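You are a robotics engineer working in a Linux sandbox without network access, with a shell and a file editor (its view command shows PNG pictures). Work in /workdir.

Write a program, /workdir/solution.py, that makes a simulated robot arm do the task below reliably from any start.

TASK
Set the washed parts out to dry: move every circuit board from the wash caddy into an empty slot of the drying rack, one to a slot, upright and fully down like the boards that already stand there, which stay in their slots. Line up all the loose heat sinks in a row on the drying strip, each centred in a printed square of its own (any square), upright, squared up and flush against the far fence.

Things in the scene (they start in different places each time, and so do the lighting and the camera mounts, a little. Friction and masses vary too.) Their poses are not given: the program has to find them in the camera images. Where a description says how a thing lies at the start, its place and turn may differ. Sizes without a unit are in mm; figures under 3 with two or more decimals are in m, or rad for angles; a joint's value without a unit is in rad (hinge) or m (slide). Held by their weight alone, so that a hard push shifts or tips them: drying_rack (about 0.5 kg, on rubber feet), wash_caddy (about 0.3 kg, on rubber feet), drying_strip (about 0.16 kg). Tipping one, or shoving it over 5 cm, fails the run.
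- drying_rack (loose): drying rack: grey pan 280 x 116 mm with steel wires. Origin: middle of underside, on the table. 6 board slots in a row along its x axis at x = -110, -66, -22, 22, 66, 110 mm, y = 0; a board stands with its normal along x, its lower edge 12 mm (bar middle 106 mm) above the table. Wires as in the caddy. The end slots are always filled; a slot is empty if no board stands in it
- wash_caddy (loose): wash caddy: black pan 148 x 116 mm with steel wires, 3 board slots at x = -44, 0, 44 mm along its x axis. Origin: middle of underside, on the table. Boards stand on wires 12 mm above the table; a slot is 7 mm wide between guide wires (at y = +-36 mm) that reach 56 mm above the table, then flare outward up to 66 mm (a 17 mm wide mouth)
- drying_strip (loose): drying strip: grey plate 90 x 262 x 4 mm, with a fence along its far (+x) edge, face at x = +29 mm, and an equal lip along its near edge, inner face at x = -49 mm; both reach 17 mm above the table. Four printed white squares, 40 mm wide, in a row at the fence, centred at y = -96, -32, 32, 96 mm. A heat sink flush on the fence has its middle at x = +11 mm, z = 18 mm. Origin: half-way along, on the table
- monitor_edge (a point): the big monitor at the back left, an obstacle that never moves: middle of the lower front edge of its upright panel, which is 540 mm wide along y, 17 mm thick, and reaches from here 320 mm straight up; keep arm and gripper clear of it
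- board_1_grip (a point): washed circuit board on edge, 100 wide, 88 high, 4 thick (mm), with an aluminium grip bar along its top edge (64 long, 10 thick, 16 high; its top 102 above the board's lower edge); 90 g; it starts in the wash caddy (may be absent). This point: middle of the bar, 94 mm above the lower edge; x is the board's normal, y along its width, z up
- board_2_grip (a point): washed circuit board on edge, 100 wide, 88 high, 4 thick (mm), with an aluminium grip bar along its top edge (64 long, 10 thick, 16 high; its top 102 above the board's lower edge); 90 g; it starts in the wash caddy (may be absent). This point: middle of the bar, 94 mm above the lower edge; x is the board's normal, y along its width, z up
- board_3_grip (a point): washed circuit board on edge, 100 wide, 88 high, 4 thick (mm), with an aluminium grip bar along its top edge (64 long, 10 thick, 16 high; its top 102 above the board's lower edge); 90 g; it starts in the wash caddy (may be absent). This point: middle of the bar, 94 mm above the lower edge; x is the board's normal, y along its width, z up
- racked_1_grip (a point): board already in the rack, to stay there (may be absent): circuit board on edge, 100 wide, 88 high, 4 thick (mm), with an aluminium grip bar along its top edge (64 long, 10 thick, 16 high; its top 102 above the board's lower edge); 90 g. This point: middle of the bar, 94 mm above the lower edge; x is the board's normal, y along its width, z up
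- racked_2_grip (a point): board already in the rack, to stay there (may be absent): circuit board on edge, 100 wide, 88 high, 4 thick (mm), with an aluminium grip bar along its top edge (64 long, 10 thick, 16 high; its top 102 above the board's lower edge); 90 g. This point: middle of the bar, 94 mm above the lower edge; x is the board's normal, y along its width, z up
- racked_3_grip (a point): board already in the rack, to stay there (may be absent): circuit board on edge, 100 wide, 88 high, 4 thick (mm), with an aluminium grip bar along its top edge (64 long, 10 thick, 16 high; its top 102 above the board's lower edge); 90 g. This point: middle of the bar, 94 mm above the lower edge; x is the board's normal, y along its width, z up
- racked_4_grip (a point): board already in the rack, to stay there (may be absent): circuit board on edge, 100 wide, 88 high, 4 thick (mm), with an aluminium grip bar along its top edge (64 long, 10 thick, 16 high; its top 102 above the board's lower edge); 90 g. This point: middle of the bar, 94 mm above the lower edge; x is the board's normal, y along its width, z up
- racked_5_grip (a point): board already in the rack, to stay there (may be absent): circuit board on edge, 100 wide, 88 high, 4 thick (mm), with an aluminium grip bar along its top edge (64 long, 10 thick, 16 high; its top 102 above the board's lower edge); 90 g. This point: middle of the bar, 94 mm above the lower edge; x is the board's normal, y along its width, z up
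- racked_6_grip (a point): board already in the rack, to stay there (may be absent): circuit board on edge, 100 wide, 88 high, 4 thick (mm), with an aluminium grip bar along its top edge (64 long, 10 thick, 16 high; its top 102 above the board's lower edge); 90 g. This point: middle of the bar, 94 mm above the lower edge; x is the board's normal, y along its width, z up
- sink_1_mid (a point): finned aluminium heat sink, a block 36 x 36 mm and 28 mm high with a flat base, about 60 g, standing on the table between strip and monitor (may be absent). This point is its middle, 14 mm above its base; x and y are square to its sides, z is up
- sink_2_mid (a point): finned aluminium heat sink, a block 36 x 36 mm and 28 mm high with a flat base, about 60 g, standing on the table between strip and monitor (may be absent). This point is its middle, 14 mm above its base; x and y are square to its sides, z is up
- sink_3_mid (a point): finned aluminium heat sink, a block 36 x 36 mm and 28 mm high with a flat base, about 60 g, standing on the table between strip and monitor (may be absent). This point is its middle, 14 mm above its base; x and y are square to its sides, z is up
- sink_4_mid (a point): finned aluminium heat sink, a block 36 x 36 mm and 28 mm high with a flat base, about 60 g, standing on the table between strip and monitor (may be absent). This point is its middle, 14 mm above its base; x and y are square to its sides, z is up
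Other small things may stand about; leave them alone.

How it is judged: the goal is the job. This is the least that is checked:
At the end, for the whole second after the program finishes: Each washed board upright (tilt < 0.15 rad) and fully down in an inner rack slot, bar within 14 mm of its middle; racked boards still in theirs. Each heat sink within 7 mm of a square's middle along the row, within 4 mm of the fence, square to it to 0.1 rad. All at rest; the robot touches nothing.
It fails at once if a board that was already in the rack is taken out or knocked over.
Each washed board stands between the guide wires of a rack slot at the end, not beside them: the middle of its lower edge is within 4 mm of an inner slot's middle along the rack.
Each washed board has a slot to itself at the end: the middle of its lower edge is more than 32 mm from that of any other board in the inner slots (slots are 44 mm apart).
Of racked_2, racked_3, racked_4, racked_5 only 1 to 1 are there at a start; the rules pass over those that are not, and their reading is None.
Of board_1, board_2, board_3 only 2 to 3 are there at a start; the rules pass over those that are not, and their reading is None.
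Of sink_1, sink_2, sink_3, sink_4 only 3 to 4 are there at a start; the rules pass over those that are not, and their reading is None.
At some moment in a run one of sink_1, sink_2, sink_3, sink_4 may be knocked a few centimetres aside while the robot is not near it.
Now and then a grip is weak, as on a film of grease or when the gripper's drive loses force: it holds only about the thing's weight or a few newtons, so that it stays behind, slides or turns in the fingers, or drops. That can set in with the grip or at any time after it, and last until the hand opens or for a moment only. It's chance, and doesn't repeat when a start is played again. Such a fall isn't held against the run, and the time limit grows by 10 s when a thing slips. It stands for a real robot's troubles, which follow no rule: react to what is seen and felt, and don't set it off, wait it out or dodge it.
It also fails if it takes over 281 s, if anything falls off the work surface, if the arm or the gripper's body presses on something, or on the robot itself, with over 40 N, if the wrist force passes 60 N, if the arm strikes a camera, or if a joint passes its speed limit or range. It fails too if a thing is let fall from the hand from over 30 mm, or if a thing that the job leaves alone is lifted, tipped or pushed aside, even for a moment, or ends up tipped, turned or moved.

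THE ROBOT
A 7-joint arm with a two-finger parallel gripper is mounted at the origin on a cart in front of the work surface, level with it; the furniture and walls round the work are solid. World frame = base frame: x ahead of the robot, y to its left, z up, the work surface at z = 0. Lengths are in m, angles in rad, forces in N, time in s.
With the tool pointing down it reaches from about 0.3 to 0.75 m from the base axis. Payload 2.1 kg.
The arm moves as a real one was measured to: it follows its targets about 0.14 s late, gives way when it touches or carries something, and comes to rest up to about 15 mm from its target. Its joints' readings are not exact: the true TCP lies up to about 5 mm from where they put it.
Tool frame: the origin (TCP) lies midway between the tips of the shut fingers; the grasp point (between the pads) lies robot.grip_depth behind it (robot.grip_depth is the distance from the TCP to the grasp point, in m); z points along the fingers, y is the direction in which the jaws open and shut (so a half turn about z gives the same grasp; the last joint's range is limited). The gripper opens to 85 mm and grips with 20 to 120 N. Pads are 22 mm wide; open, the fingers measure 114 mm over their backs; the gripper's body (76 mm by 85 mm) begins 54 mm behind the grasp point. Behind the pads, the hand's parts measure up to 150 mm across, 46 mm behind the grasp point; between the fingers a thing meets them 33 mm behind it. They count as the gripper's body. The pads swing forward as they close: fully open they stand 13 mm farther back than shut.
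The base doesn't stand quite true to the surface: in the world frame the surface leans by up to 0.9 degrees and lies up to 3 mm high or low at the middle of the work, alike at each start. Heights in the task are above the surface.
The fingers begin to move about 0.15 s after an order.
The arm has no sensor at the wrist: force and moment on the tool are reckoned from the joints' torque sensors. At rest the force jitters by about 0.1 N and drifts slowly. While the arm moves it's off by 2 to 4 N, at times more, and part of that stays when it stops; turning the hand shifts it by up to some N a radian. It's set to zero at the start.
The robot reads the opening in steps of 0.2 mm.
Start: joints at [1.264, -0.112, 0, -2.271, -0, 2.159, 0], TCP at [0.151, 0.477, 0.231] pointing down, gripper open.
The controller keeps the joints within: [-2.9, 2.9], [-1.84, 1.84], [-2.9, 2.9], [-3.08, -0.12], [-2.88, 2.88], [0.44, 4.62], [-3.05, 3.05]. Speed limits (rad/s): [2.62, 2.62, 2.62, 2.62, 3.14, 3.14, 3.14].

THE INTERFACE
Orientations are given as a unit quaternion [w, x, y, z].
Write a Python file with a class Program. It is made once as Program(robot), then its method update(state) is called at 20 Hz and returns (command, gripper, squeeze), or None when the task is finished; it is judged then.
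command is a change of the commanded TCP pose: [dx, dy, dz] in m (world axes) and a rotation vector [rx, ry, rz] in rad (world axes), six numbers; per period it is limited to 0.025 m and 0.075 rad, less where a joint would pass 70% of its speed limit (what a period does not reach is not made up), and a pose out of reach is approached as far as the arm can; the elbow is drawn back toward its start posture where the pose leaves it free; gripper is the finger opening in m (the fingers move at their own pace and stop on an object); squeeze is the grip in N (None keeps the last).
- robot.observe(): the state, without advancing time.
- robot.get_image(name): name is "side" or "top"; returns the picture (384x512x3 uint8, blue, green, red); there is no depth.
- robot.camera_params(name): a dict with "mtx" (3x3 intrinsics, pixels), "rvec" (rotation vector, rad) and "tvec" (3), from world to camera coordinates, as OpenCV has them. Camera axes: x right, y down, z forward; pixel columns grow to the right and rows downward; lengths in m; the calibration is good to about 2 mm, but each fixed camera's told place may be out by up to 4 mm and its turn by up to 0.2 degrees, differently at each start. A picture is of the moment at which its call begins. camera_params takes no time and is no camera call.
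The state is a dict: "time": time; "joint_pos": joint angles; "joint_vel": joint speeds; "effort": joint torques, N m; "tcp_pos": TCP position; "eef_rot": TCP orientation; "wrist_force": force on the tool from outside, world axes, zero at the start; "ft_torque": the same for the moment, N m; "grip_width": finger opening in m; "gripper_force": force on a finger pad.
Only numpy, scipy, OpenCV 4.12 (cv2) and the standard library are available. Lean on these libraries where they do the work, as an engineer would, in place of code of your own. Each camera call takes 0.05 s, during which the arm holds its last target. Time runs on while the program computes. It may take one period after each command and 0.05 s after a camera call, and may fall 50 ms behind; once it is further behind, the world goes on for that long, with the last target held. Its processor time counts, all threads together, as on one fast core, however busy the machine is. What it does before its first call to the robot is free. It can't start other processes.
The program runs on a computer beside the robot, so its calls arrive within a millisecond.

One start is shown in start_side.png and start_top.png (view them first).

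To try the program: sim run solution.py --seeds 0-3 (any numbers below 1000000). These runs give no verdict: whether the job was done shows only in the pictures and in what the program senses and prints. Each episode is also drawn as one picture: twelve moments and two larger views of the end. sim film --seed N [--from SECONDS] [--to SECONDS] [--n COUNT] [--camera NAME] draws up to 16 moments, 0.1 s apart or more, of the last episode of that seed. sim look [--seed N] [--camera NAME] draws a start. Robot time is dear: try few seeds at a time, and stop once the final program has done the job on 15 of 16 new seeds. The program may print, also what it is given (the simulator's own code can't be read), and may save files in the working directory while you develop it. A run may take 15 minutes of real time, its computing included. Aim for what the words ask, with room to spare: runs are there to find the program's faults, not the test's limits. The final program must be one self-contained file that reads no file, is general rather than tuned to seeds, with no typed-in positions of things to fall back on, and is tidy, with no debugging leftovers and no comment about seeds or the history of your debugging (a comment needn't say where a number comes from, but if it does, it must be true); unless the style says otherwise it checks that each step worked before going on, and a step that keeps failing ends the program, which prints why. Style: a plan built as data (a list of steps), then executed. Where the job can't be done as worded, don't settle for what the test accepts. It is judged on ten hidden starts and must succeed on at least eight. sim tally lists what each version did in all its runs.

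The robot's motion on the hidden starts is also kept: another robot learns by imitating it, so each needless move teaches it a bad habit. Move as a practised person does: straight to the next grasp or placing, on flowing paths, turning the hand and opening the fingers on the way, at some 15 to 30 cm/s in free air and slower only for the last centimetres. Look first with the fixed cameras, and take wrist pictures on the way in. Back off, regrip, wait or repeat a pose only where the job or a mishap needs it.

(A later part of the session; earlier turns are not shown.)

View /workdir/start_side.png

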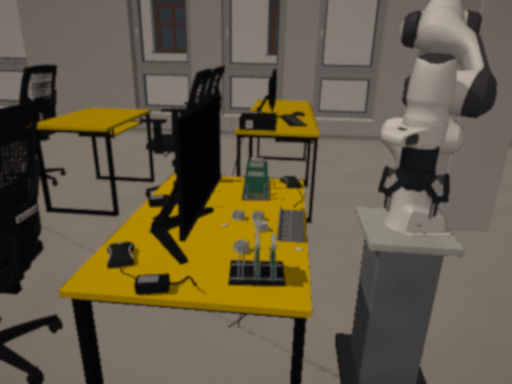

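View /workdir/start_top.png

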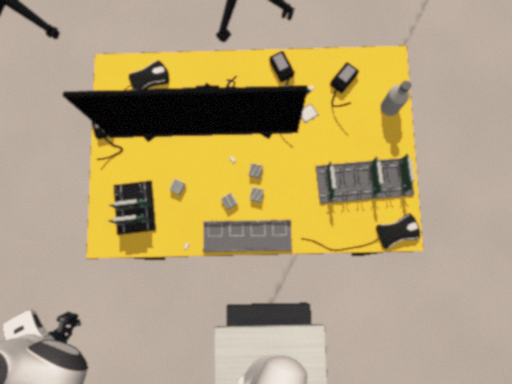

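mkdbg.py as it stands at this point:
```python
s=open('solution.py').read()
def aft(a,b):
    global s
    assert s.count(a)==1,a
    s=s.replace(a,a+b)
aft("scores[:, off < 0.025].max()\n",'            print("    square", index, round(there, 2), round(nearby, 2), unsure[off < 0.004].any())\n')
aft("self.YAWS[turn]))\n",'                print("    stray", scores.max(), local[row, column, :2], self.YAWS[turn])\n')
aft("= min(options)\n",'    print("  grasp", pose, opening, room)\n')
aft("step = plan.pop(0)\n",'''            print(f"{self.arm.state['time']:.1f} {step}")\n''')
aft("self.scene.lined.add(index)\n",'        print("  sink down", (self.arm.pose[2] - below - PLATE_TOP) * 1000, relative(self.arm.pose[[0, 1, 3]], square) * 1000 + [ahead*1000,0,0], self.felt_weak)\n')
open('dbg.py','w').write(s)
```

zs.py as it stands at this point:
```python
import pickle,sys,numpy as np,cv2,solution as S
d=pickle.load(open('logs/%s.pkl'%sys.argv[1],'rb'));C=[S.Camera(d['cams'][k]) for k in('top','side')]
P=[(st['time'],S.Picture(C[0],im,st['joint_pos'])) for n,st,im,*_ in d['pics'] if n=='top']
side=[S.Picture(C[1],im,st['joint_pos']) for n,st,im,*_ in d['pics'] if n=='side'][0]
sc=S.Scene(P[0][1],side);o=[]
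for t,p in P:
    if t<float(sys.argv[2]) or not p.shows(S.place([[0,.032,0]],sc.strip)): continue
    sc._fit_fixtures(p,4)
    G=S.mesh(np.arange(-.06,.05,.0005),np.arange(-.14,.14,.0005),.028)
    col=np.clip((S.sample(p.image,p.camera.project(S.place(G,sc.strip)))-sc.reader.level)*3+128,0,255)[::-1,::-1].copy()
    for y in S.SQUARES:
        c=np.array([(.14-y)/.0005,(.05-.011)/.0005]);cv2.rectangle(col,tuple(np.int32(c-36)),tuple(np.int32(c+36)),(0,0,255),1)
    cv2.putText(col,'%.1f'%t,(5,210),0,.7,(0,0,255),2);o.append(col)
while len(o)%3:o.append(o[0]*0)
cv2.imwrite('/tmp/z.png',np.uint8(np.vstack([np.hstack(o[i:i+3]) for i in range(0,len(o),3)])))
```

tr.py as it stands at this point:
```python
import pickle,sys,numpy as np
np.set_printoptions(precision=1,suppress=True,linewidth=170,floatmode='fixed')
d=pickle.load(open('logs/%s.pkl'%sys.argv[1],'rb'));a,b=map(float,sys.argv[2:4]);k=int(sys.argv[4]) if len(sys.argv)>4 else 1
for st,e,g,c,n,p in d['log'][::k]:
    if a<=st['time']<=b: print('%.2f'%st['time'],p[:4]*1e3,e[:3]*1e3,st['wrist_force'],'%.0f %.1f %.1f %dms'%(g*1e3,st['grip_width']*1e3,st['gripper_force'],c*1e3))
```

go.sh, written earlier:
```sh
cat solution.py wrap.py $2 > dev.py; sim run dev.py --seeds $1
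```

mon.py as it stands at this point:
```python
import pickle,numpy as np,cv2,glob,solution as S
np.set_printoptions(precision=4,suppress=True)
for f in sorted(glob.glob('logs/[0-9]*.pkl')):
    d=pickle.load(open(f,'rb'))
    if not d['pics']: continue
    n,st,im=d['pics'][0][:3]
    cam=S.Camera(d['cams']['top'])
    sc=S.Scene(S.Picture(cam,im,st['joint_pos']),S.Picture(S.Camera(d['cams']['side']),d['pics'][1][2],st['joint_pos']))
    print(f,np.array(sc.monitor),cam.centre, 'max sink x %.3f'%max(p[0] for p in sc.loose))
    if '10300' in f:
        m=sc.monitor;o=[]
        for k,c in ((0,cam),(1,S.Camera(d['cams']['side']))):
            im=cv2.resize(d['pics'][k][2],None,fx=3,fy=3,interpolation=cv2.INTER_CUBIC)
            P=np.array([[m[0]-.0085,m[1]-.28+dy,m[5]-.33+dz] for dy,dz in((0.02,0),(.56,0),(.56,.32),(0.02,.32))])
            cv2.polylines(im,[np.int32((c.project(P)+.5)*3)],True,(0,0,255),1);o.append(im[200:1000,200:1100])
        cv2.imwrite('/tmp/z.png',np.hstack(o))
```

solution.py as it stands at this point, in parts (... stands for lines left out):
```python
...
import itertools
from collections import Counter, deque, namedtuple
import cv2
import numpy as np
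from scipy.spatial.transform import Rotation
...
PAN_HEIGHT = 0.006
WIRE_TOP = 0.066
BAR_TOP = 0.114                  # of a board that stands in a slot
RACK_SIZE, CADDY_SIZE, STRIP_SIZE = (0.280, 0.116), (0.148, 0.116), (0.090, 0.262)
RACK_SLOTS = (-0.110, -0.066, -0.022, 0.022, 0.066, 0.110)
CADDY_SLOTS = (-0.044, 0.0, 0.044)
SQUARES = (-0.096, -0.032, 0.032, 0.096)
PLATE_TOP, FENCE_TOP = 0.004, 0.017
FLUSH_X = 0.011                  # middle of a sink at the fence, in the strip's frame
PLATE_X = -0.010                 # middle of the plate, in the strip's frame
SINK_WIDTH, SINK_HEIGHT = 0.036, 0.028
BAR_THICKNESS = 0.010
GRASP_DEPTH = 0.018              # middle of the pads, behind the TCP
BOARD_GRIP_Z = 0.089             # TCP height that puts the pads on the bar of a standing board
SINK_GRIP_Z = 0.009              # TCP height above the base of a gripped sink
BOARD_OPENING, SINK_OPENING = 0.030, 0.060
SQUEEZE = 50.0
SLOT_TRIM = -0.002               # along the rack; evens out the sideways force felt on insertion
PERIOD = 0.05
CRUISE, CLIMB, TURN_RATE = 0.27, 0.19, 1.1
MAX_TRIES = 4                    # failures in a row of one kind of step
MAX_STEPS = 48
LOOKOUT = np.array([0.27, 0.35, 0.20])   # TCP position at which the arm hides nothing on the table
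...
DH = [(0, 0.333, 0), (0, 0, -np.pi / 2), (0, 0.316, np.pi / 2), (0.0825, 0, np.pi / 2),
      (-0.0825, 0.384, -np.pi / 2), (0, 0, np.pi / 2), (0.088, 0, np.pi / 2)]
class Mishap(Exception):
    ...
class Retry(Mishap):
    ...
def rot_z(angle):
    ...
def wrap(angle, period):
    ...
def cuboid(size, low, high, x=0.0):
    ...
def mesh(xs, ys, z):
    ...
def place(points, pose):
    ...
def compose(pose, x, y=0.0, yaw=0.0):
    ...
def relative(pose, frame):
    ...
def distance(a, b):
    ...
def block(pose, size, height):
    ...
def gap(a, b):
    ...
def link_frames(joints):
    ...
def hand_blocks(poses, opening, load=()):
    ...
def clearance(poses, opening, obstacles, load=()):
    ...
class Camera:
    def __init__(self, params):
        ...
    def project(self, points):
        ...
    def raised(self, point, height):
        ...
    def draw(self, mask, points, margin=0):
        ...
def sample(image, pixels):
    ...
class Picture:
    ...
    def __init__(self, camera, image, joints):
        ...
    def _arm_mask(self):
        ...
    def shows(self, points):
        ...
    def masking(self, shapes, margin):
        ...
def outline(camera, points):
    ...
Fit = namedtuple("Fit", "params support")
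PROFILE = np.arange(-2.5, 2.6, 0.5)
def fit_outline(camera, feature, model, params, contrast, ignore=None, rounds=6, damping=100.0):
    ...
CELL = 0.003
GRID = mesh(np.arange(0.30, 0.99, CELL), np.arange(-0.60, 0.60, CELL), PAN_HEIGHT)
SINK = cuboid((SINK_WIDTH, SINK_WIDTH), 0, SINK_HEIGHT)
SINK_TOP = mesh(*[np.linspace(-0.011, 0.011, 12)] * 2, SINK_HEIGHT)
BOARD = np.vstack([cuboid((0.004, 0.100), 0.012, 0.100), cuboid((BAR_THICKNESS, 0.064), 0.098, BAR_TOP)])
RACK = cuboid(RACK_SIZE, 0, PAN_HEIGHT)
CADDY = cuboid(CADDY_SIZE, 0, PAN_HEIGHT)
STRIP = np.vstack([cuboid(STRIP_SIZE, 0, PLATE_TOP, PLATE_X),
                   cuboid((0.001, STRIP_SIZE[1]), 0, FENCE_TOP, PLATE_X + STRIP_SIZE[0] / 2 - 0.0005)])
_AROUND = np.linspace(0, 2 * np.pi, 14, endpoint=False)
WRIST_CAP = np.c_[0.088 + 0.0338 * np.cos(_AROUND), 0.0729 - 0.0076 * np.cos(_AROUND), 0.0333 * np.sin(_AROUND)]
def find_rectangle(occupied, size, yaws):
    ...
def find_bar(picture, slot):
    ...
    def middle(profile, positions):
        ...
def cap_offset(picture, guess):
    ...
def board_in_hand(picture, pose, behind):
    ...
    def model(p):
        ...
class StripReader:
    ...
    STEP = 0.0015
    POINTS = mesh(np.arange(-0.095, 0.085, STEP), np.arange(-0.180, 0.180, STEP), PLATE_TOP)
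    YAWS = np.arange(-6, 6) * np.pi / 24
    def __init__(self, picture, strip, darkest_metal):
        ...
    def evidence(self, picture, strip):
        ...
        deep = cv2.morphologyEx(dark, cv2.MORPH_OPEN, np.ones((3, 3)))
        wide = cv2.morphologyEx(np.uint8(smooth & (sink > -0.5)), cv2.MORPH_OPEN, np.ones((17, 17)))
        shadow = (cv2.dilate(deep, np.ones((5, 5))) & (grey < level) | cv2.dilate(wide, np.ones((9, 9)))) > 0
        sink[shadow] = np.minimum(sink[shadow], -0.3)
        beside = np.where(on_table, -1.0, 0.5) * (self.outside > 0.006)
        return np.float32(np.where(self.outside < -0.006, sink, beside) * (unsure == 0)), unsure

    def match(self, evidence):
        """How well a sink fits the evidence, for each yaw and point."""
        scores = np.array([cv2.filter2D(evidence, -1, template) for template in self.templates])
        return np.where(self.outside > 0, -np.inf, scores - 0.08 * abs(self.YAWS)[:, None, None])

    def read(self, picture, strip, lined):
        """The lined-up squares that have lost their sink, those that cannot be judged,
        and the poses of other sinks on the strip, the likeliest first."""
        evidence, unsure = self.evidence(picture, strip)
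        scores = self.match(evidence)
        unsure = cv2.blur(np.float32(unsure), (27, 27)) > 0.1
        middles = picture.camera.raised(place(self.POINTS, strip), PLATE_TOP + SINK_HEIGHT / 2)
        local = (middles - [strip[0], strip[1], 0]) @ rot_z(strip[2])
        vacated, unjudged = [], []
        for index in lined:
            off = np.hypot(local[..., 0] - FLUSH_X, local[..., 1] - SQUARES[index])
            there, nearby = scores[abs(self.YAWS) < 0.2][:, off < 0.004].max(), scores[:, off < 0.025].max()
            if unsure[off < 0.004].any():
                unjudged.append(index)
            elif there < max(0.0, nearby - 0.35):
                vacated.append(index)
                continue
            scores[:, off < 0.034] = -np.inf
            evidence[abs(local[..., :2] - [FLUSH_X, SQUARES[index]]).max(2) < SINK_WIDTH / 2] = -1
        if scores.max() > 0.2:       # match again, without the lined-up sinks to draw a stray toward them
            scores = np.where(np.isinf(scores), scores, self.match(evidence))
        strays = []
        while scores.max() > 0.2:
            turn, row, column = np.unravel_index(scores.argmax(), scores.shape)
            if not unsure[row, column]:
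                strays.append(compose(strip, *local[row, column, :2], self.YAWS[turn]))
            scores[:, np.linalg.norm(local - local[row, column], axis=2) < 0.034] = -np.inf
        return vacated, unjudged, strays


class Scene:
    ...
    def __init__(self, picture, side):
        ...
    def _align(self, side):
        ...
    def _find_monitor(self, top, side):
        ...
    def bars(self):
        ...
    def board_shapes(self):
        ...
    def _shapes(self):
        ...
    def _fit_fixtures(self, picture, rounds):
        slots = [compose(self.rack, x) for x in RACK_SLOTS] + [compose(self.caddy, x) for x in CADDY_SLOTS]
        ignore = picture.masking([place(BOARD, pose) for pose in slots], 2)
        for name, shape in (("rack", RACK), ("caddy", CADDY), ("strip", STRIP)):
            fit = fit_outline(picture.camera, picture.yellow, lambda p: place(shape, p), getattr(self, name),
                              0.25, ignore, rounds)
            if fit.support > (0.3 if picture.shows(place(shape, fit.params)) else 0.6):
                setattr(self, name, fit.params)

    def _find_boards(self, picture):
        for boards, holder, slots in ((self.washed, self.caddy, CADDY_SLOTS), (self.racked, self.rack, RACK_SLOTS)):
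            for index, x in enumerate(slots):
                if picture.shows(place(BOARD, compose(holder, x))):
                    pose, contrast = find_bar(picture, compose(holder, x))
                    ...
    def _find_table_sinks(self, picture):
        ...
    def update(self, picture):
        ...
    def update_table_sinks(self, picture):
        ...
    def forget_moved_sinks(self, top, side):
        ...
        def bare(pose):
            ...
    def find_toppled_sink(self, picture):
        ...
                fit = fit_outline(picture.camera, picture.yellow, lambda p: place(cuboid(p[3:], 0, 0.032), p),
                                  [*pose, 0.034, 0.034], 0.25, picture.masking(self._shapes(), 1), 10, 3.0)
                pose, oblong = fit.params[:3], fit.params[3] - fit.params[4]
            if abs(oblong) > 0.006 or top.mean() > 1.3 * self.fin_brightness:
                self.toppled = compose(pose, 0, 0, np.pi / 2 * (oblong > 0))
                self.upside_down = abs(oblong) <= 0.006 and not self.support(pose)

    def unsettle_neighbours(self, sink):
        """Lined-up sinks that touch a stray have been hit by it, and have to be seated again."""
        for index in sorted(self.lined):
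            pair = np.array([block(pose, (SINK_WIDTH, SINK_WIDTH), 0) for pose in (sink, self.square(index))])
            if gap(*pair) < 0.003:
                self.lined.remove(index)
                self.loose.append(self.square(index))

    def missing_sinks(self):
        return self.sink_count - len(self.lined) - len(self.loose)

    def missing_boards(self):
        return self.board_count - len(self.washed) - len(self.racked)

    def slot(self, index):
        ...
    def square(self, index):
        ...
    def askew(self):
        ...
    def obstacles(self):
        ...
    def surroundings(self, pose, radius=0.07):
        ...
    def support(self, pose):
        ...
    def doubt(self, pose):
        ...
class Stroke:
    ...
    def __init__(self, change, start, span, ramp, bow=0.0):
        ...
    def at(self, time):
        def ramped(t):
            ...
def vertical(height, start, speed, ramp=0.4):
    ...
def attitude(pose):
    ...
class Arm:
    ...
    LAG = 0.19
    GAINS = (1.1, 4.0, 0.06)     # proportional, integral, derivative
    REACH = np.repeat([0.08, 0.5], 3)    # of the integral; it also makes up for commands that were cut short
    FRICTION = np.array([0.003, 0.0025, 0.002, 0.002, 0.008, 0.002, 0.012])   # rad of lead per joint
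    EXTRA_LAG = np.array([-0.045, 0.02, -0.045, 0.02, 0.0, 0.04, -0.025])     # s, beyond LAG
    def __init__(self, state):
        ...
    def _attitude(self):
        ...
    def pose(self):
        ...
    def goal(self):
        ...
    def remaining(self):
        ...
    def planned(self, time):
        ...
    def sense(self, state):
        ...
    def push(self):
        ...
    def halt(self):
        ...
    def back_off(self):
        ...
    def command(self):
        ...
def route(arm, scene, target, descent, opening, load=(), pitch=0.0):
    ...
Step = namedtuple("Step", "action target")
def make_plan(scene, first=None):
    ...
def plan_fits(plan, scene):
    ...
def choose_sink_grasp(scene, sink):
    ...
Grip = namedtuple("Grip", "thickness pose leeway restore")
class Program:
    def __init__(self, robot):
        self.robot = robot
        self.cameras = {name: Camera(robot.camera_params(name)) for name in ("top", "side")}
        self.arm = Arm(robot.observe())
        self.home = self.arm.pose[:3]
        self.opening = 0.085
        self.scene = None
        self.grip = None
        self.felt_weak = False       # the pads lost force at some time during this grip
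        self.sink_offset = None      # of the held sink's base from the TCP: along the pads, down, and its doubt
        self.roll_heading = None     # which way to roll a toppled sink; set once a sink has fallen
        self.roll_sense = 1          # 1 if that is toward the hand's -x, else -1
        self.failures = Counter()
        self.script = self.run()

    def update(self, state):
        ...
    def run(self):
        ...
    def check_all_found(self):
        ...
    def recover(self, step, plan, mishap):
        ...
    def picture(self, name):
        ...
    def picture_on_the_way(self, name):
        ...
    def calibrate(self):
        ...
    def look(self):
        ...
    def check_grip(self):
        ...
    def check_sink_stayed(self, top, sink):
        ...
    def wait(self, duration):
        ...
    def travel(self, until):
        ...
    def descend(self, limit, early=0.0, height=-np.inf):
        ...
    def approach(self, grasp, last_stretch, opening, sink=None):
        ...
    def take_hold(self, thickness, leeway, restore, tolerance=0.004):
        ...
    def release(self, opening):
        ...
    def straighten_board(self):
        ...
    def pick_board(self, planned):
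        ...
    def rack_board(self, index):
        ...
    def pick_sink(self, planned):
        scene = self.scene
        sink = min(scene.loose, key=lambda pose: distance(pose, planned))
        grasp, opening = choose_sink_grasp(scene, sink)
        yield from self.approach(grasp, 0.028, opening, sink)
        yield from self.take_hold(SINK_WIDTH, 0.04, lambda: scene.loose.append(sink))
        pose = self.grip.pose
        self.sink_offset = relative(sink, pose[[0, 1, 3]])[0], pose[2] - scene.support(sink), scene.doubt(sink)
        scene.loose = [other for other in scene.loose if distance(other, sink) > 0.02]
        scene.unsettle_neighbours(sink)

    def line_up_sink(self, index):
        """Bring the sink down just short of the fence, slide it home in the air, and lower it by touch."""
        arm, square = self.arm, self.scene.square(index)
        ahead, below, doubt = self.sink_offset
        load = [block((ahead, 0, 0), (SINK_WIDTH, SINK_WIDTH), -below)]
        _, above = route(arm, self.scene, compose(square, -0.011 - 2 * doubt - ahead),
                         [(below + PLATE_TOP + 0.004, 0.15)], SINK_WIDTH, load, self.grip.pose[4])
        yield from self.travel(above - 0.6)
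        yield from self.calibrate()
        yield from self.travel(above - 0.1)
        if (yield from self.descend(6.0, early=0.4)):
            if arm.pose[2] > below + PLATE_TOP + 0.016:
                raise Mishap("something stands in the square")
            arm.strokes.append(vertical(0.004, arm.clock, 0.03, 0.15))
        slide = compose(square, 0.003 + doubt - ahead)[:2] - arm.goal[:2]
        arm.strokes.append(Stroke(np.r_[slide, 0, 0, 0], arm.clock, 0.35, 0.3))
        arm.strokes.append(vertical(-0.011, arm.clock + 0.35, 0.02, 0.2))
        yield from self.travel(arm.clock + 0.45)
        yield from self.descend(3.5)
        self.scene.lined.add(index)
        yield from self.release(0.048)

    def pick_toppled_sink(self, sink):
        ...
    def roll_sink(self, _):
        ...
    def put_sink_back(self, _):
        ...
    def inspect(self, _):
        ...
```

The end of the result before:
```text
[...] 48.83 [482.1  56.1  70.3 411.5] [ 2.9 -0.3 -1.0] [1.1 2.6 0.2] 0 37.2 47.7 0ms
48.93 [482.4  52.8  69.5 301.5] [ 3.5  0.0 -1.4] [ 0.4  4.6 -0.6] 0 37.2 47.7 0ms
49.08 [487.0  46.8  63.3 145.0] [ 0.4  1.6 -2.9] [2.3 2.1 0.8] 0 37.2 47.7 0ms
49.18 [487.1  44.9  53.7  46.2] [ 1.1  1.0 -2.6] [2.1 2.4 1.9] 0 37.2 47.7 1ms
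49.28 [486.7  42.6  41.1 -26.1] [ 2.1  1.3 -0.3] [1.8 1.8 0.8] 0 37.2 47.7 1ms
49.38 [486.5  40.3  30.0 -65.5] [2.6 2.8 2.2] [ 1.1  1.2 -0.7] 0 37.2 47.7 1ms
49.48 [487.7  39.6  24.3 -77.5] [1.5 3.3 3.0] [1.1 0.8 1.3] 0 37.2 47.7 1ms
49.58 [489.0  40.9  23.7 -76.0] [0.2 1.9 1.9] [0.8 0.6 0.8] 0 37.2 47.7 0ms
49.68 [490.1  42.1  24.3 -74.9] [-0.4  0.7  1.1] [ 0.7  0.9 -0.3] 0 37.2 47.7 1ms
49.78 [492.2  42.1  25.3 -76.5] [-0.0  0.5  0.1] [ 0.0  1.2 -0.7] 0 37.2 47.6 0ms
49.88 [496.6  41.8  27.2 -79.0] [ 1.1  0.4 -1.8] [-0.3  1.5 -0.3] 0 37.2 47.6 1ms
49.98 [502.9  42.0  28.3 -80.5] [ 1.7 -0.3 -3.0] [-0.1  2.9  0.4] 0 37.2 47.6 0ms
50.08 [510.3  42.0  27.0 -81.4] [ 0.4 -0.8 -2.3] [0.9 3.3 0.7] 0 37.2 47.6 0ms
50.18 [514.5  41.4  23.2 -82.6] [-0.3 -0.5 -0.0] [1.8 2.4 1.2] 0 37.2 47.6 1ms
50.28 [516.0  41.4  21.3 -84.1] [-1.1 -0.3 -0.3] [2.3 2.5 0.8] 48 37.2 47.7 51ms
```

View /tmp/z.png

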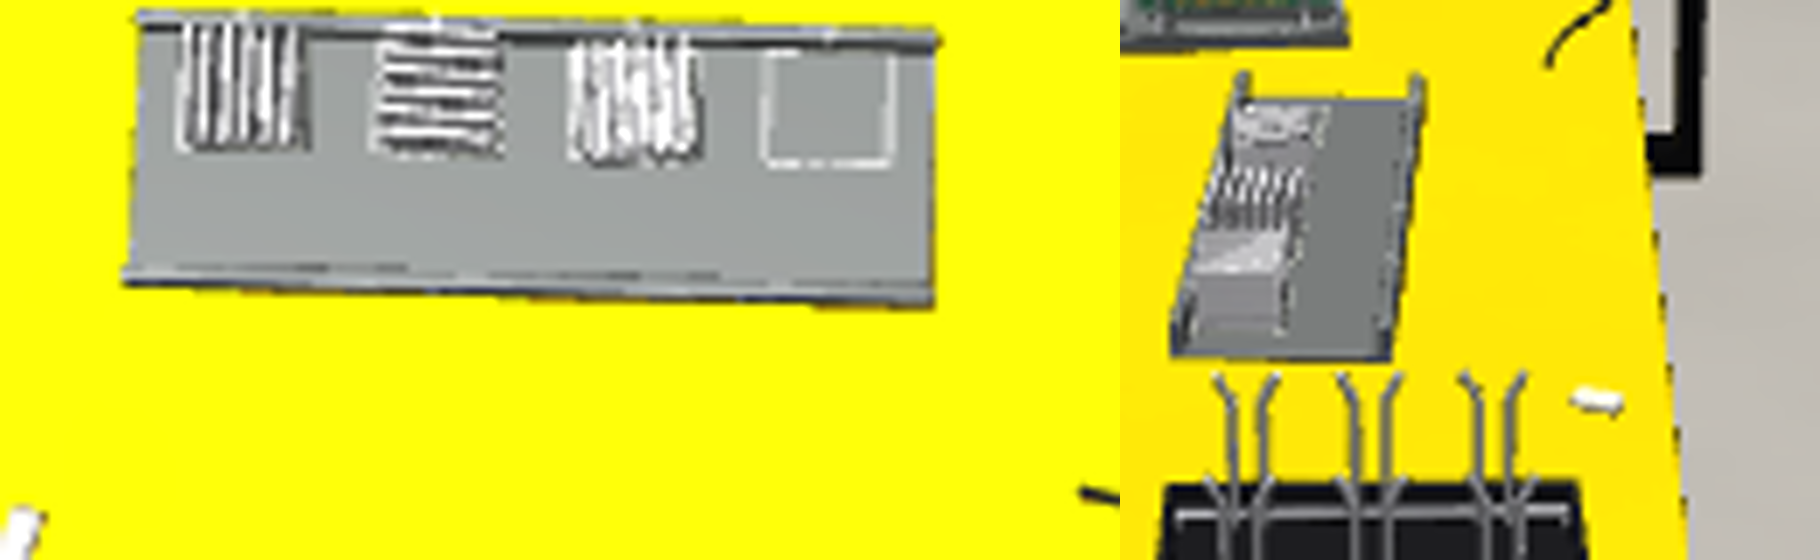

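```bash
cd /workdir && cat > pf.py <<'E'
import pickle,glob,numpy as np,time
from solution import *
np.set_printoptions(precision=1,suppress=True)
rows=[]
for f in sorted(glob.glob('logs/[0-9]*.pkl')):
    d=pickle.load(open(f,'rb'));cam=Camera(d['cams']['top'])
    if not any('sink down' in x for x in d['out']):continue
    P=[(Picture(cam,im,st['joint_pos']),st,sum('sink down' in x for x in d['out'][:k])) for n,st,im,k,_ in d['pics'] if n=='top']
    s=Scene(P[0][0],Picture(Camera(d['cams']['side']),d['pics'][1][2],P[0][1]['joint_pos']))
    def fit(p,start,r=4): return fit_outline(cam,p.yellow,lambda q:place(STRIP,q),start,.25,p.hidden,r)
    truth={0:s.strip};cur=s.strip
    for p,st,k in P:
        if p.shows(place(STRIP,cur)) and p.shows(place([[0,0,0]],cur)):
            F=max((fit(p,compose(cur,dx),10) for dx in(0,.008,.016)),key=lambda f:f.support)
            if F.support>.7: truth[k]=cur=F.params
    for p,st,k in P:
        if k in truth and k-1 in truth:
            t=time.time();F=max((fit(p,compose(truth[k-1],dx)) for dx in(0,.010)),key=lambda f:f.support);t=time.time()-t
            err=lambda a:max(np.linalg.norm(place([[0,y,0]],a)-place([[0,y,0]],truth[k])) for y in(-.096,.096))*1e3
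            rows.append((F.support,err(F.params),err(truth[k-1]),st['tcp_pos'][2]<.035 and st['grip_width']<.04,t))
r=np.array(rows,float)
for a,b in zip([0,.1,.15,.2,.25,.3,.4,.5,.6],[.1,.15,.2,.25,.3,.4,.5,.6,1.1]):
    m=(r[:,0]>=a)&(r[:,0]<b)
    if m.any():print(a,m.sum(),'at release',int(r[m,3].sum()),'err',np.percentile(r[m,1],[50,90,100]),'stale',np.percentile(r[m,2],[50,90,100]))
print(r[:,4].mean())
E
python3 pf.py
cat > st.py <<'E'
import pickle,numpy as np,re
src=open('dbg.py').read()
for half,val in((.018,-1),(.016,-1),(.018,0),(.016,0),(.016,-.3),(.0,0)):
    g={};exec(src.replace('.max(2) < SINK_WIDTH / 2] = -1','.max(2) < %f] = %f'%(half,val)),g);g['print']=lambda *a:0
    out=[]
    for f,ts,lined in(('logs/31420.pkl',(39.7,40.9,44.8),[2,3]),('/tmp/old115.pkl',(40.3,),[2,3])):
        d=pickle.load(open(f,'rb'));cam=g['Camera'](d['cams']['top']);Pi=g['Picture']
        P=[(Pi(cam,im,st['joint_pos']),st) for n,st,im,k,_ in d['pics'] if n=='top']
        s=g['Scene'](P[0][0],Pi(g['Camera'](d['cams']['side']),d['pics'][1][2],P[0][1]['joint_pos']))
        for p,st in P:
            s._fit_fixtures(p,4)
            if any(abs(st['time']-t)<.1 for t in ts): out.append(np.round(g['relative'](s.reader.read(p,s.strip,lined)[2][0],s.strip)*[1e3,1e3,1],2))
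    print(half,val,*out)
E
python3 st.py
```

```text
0.1 1 at release 0 err [0.4 0.4 0.4] stale [3.5 3.5 3.5]
0.15 6 at release 1 err [3.1 6.2 6.6] stale [5.2 6.  6.5]
0.2 7 at release 1 err [1.4 3.3 5.5] stale [3.2 5.7 6.5]
0.25 22 at release 3 err [2.2 4.4 5.5] stale [3.4 5.2 5.4]
0.3 42 at release 27 err [0.8 2.2 4.4] stale [3.2 5.4 6.5]
0.4 23 at release 4 err [1.  1.8 3.4] stale [ 3.4  6.5 11.9]
0.5 25 at release 10 err [0.9 1.2 2.5] stale [3.4 5.1 5.5]
0.6 136 at release 0 err [0.1 1.1 2.8] stale [ 3.2  5.5 11.9]
0.002992614534975008
0.018 -1 [-21.71   3.62   0.39] [-23.19   3.61   0.26] [-20.22  -0.84  -0.39] [-20.23   0.65  -0.52]
0.016 -1 [-20.22   5.1    0.26] [-21.71   3.61   0.26] [-20.22   0.65  -0.26] [-18.74   5.1    0.39]
0.018 0 [-18.74   5.1    0.26] [-23.19   5.1    0.  ] [-20.22  -0.84  -0.26] [-18.74   2.13  -0.26]
0.016 0 [-18.74   5.1    0.26] [-23.19   5.1    0.  ] [-20.22   0.65  -0.26] [-18.74   5.1    0.26]
0.016 -0.3 [-20.22   5.1    0.26] [-20.22   3.61   0.26] [-20.22   0.65  -0.26] [-18.74   5.1    0.26]
0.0 0 [-17.25   5.1    0.13] [-20.22   5.1    0.  ] [-18.74   0.65  -0.13] [-17.26   5.1    0.  ]
```

```bash
cd /workdir && python3 - <<'E'
s=open('solution.py').read()
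def rep(a,b):
    global s
    assert s.count(a)==1,a
    s=s.replace(a,b)
a=s.index("    def match(self");b=s.index("    def read(self")
s=s[:a]+s[b:]
rep("""        scores = self.match(evidence)
""","""        scores = np.array([cv2.filter2D(evidence, -1, template) for template in self.templates])
        scores -= 0.08 * abs(self.YAWS)[:, None, None]
        scores[:, self.outside > 0] = -np.inf
""")
a=s.index("            evidence[abs(local");b=s.index("        strays = []\n")
s=s[:a]+s[b:]
rep("""        for name, shape in (("rack", RACK), ("caddy", CADDY), ("strip", STRIP)):
""","""        for name, shape in (("rack", RACK), ("caddy", CADDY)):
""")
rep("""                setattr(self, name, fit.params)
""","""                setattr(self, name, fit.params)
        # Seating a sink on the fence nudges the strip, so even a part view is better than the last pose.
        fit = max((fit_outline(picture.camera, picture.yellow, lambda p: place(STRIP, p), compose(self.strip, nudge),
                               0.25, ignore, rounds) for nudge in (0.0, 0.010)), key=lambda f: f.support)
        if fit.support > 0.3:
            self.strip = fit.params
""")
a=s.index("    def unsettle_neighbours");b=s.index("    def missing_sinks")
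s=s[:a]+'''    def touching(self, stray):
        """The lined-up squares whose sink lies against a stray one, and so has been hit by it."""
        def footprint(pose):
            return np.array(block(pose, (SINK_WIDTH, SINK_WIDTH), 0))
        return {index for index in self.lined if gap(footprint(stray), footprint(self.square(index))) < 0.003}

'''+s[b:]
rep("        scene.unsettle_neighbours(sink)\n","        self.bumped |= scene.touching(sink)\n")
rep("""        self.scene.lined.add(index)
""","""        self.scene.lined.add(index)
        self.scene.lined -= self.bumped
        self.bumped = set()
""")
rep("""        self.roll_heading = None ""","""        self.bumped = set()          # squares whose sink has to be seated again after the one in the hand
        self.roll_heading = None """)
open('solution.py','w').write(s)
E
python3 mkdbg.py; sh go.sh 115 | tee out.txt | grep -v square| cut -c1-150; python3 zs.py 31420 39
```

View /tmp/z.png

```text
seed 115: ran (56.73 s, 0.08 s of it while the program computed)
  peaks (forces smoothed over 0.04 s; joint_speed as a share of its limit): {'wrist_N': 9.53, 'joint_speed': 0.55}
  printed:
    log 31420
    0.0 Step(action='pick_sink', target=array([0.585, 0.028, 0.11 ]))
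      grasp [0.585 0.028 0.009 0.11  0.   ] 0.06 0.009
    3.9 Step(action='line_up_sink', target=1)
      sink down -1.588201384896463 [ 2.666  0.839 -5.065] False
    6.5 Step(action='pick_board', target=array([0.467, 0.372, 0.039]))
    9.8 Step(action='rack_board', target=1)
    15.2 Step(action='pick_sink', target=array([ 0.591,  0.165, -0.445]))
      grasp [ 0.591  0.165  0.009 -0.445  0.   ] 0.06 0.009
    18.9 Step(action='line_up_sink', target=2)
      sink down -0.8842507396343777 [ 2.826 -0.241 -0.913] False
    21.7 Step(action='pick_board', target=array([0.424, 0.368, 0.039]))
    25.0 Step(action='rack_board', target=2)
    30.4 Step(action='pick_sink', target=array([ 0.528,  0.27 , -0.028]))
      grasp [ 0.528  0.27   0.009 -1.601  0.   ] 0.06 0.009
    34.3 Step(action='line_up_sink', target=3)
      sink down -0.9641569651977488 [ 3.794 -0.536  6.083] False
    37.8 Step(action='inspect', target=None)
        stray 0.8513033 [-0.017  0.007] 0.1308996938995747
    39.9 Step(action='pick_sink', target=array([0.482, 0.082, 0.059]))
      grasp [0.473 0.081 0.013 0.059 0.   ] 0.06 0.006044352180620979
    42.6 Step(action='line_up_sink', target=1)
      sink down -0.507019295423166 [ 7.056  0.324 -4.395] False
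    45.1 Step(action='inspect', target=None)
        stray 0.61980206 [0.006 0.036] -0.5235987755982988
    47.5 Step(action='pick_sink', target=array([ 0.514,  0.11 , -0.565]))
      grasp [0.514 0.11  0.021 1.005 0.   ] 0.06 0.009
    50.2 Step(action='line_up_sink', target=2)
      sink down -0.45673653481013987 [ 7.067  0.458 -6.586] False
        stray 0.43681312 [-0.038 -0.099] 0.0
    53.2 Step(action='inspect', target=None)
        stray 0.72529215 [-0.025 -0.048] 0.0
        stray 0.555725 [-0.003  0.064] 0.0
        stray 0.32561398 [-0.04 -0.08] 0.0
        stray 0.30282995 [-0.017  0.115] 0.0
        stray 0.21824174 [-0.041 -0.114] 0.0
    All boards are racked and all heat sinks lined up.
seed 115 drawn, picture: /workdir/pics/film_80_115.png
1 run
```

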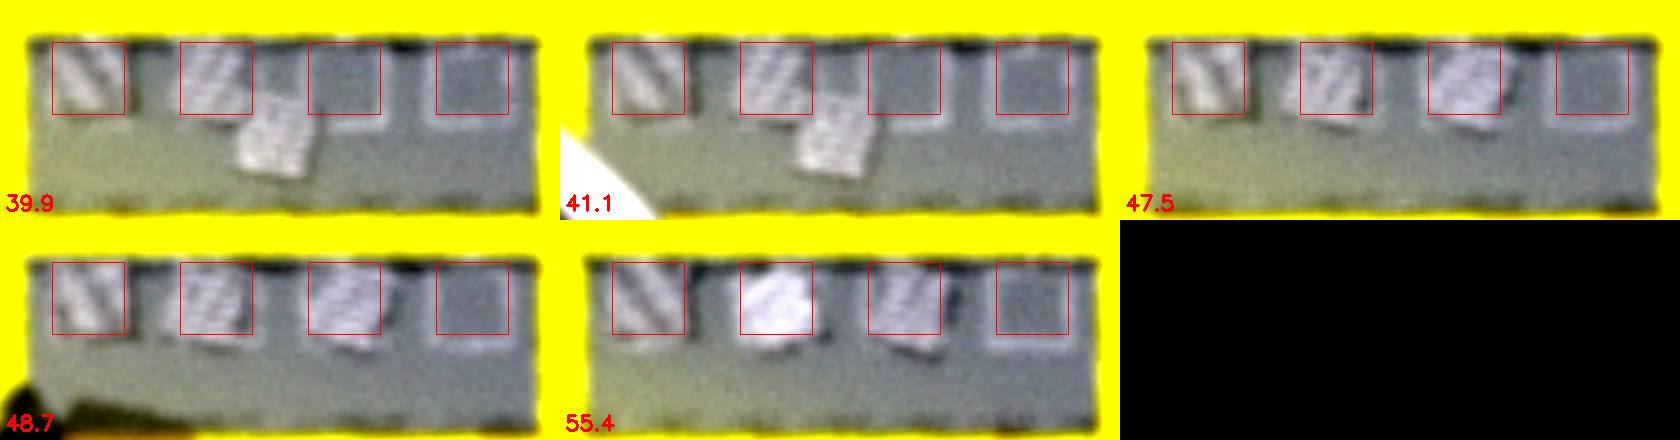

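```bash
cd /workdir && python3 - <<'E'
import pickle,glob,numpy as np,re
for f in sorted(glob.glob('logs/[0-9]*.pkl')):
    d=pickle.load(open(f,'rb'));r=[]
    for k,x in enumerate(d['out']):
        if "'line_up_sink'" in x:
            w=[st['grip_width']*1e3 for st,e,g,c,n,p in d['log'] if n==k+1 and g==0]
            g=[y for y in d['out'][:k] if 'grasp' in y]
            z=float(g[-1].split('[')[1].split()[2]) if g else 0
            if w:r.append('%s%.1f/%.1f'%('*' if z>.0125 else '',w[0],w[-1]))
    print(f[5:10],*r)
E
python3 tr.py 31420 42.2 42.9;python3 tr.py 31420 49.9 50.5; python3 -c "
import cv2,numpy as np
i=cv2.imread('pics/film_80_115.png')
a=i[675+230:675+300,210:350];b=i[675+230:675+310,880:980]
cv2.imwrite('/tmp/z.png',np.hstack([cv2.resize(a,(1120,560),interpolation=2),cv2.resize(b,(700,560),interpolation=2)]))"
```

View /tmp/z.png

```text
04244 35.2/35.2 35.0/35.0 35.0/35.0 35.0/35.0
07206 35.0/35.0 35.0/35.0
10300 35.2/35.2 35.0/35.0 35.0/35.0 35.0/35.0
13523
21787 35.0/35.0 35.0/35.7
25412 35.0/35.0 35.0/35.0 35.0/35.0
29674 35.0/35.0 35.0/35.0
31420 35.0/35.0 35.0/35.0 35.0/35.0 *39.2/39.2 *40.0/40.0
35921 35.0/35.0
44875
45631 35.0/35.0 35.0/35.0 *34.6/34.6 35.0/35.0
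49724
54154
55219 35.0/35.0 *35.0/35.0
57962
63322 35.0/35.0 35.0/34.4 *34.8/34.8 *34.4/34.4
64296 35.0/35.0 35.3/35.3 35.0/35.0
64483 35.0/35.0 35.0/35.0 35.0/35.0 35.0/35.0
65861
70639 35.0/35.0 35.0/35.0 35.0/35.0
78498 35.0/35.0 35.0/35.0 35.0/35.7
79093 35.0/35.0 35.0/35.0 35.0/35.9 *34.6/34.6 *35.0/35.0
79913
81998 35.0/35.0 35.0/35.0 35.0/35.0 35.0/35.0
84445 35.0/35.0 35.0/35.0
89029
93536 35.0/35.0 35.0/35.9 35.0/35.0 *35.0/35.0 35.0/35.0
98358
99348 35.0/35.0 35.0/35.0 35.0/35.0
42.23 [473.7  80.5  15.4  59.2] [-0.4  0.9 -1.2] [3.1 1.5 1.1] 0 60.1 0.0 0ms
42.28 [473.2  80.8  13.5  59.8] [0.1 0.7 0.0] [2.4 1.8 1.2] 0 60.1 0.0 0ms
42.33 [472.8  80.9  12.3  60.2] [0.5 0.5 0.8] [2.4 2.1 1.5] 0 60.1 0.0 0ms
42.38 [472.8  81.0  12.0  60.2] [0.5 0.5 1.0] [2.6 2.0 1.5] 0 60.1 0.0 0ms
42.43 [473.2  81.0  12.1  59.9] [0.1 0.4 0.9] [2.6 1.9 1.6] 0 54.1 0.0 1ms
42.48 [473.5  81.0  12.2  59.6] [-0.2  0.4  0.8] [2.5 1.6 1.5] 0 46.9 0.0 0ms
42.53 [473.7  81.0  12.3  59.3] [-0.4  0.4  0.7] [-2.9  0.5 22.0] 0 39.6 40.5 0ms
42.58 [474.6  81.2  13.2  59.0] [-1.3  0.2 -0.2] [2.2 1.0 1.0] 0 39.2 46.8 1ms
42.63 [474.6  81.4  13.2  59.0] [-1.3  0.1 -0.2] [2.5 1.3 0.0] 0 39.2 46.8 1ms
42.68 [474.5  81.6  13.2  59.1] [-1.3 -0.2 -0.2] [ 1.8  1.4 -0.3] 0 39.2 46.8 0ms
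42.73 [474.5  81.8  13.1  59.2] [-1.2 -0.4 -0.1] [1.9 1.4 0.1] 0 39.2 46.8 0ms
42.78 [474.4  82.0  13.1  59.3] [-1.2 -0.5 -0.0] [1.8 1.3 0.3] 0 39.2 46.8 1ms
42.83 [474.4  81.9  13.1  59.1] [-1.2 -0.5  0.4] [1.9 1.3 0.2] 0 39.2 46.9 0ms
42.88 [474.4  81.9  13.1  59.0] [-1.2 -0.4  1.3] [1.8 1.3 0.2] 0 39.2 46.9 0ms
49.93 [ 514.4  109.7   20.7 1010.4] [-0.2  0.2  0.3] [0.5 0.9 1.2] 0 60.1 0.0 0ms
49.98 [ 514.4  110.0   20.6 1010.8] [-0.2 -0.1  0.4] [0.4 1.0 1.8] 0 60.1 0.0 0ms
50.03 [ 514.7  110.2   20.7 1010.9] [-0.5 -0.3  0.3] [0.4 0.8 1.0] 0 54.1 0.0 0ms
50.08 [ 514.8  110.3   20.7 1010.8] [-0.6 -0.4  0.3] [0.4 1.1 1.1] 0 46.9 0.0 0ms
50.13 [ 515.3  110.3   21.2 1010.4] [-1.1 -0.4 -0.2] [-0.9  1.1  4.9] 0 40.2 47.2 0ms
50.18 [ 515.7  110.4   21.9 1010.0] [-1.5 -0.5 -0.9] [0.0 0.9 1.2] 0 40.0 46.2 1ms
50.23 [ 515.6  110.3   21.7 1009.7] [-1.4 -0.4 -0.7] [ 0.2  0.7 -0.0] 0 40.0 46.1 0ms
50.28 [ 515.5  110.3   21.6 1009.4] [-1.3 -0.4 -0.6] [0.4 0.8 0.4] 0 40.0 46.2 0ms
50.33 [ 515.5  110.3   21.6 1009.2] [-1.3 -0.4 -0.6] [0.4 0.7 0.6] 0 40.0 46.2 1ms
50.38 [ 515.5  110.3   21.5 1009.0] [-1.3 -0.4 -0.5] [0.4 0.7 0.5] 0 40.0 46.2 1ms
50.43 [ 515.5  110.3   21.5 1008.9] [-1.3 -0.4 -0.2] [0.5 0.6 0.8] 0 40.0 46.2 0ms
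50.48 [ 515.5  110.3   21.5 1008.8] [-1.3 -0.4  0.4] [0.4 0.8 0.8] 0 40.0 46.2 0ms
```

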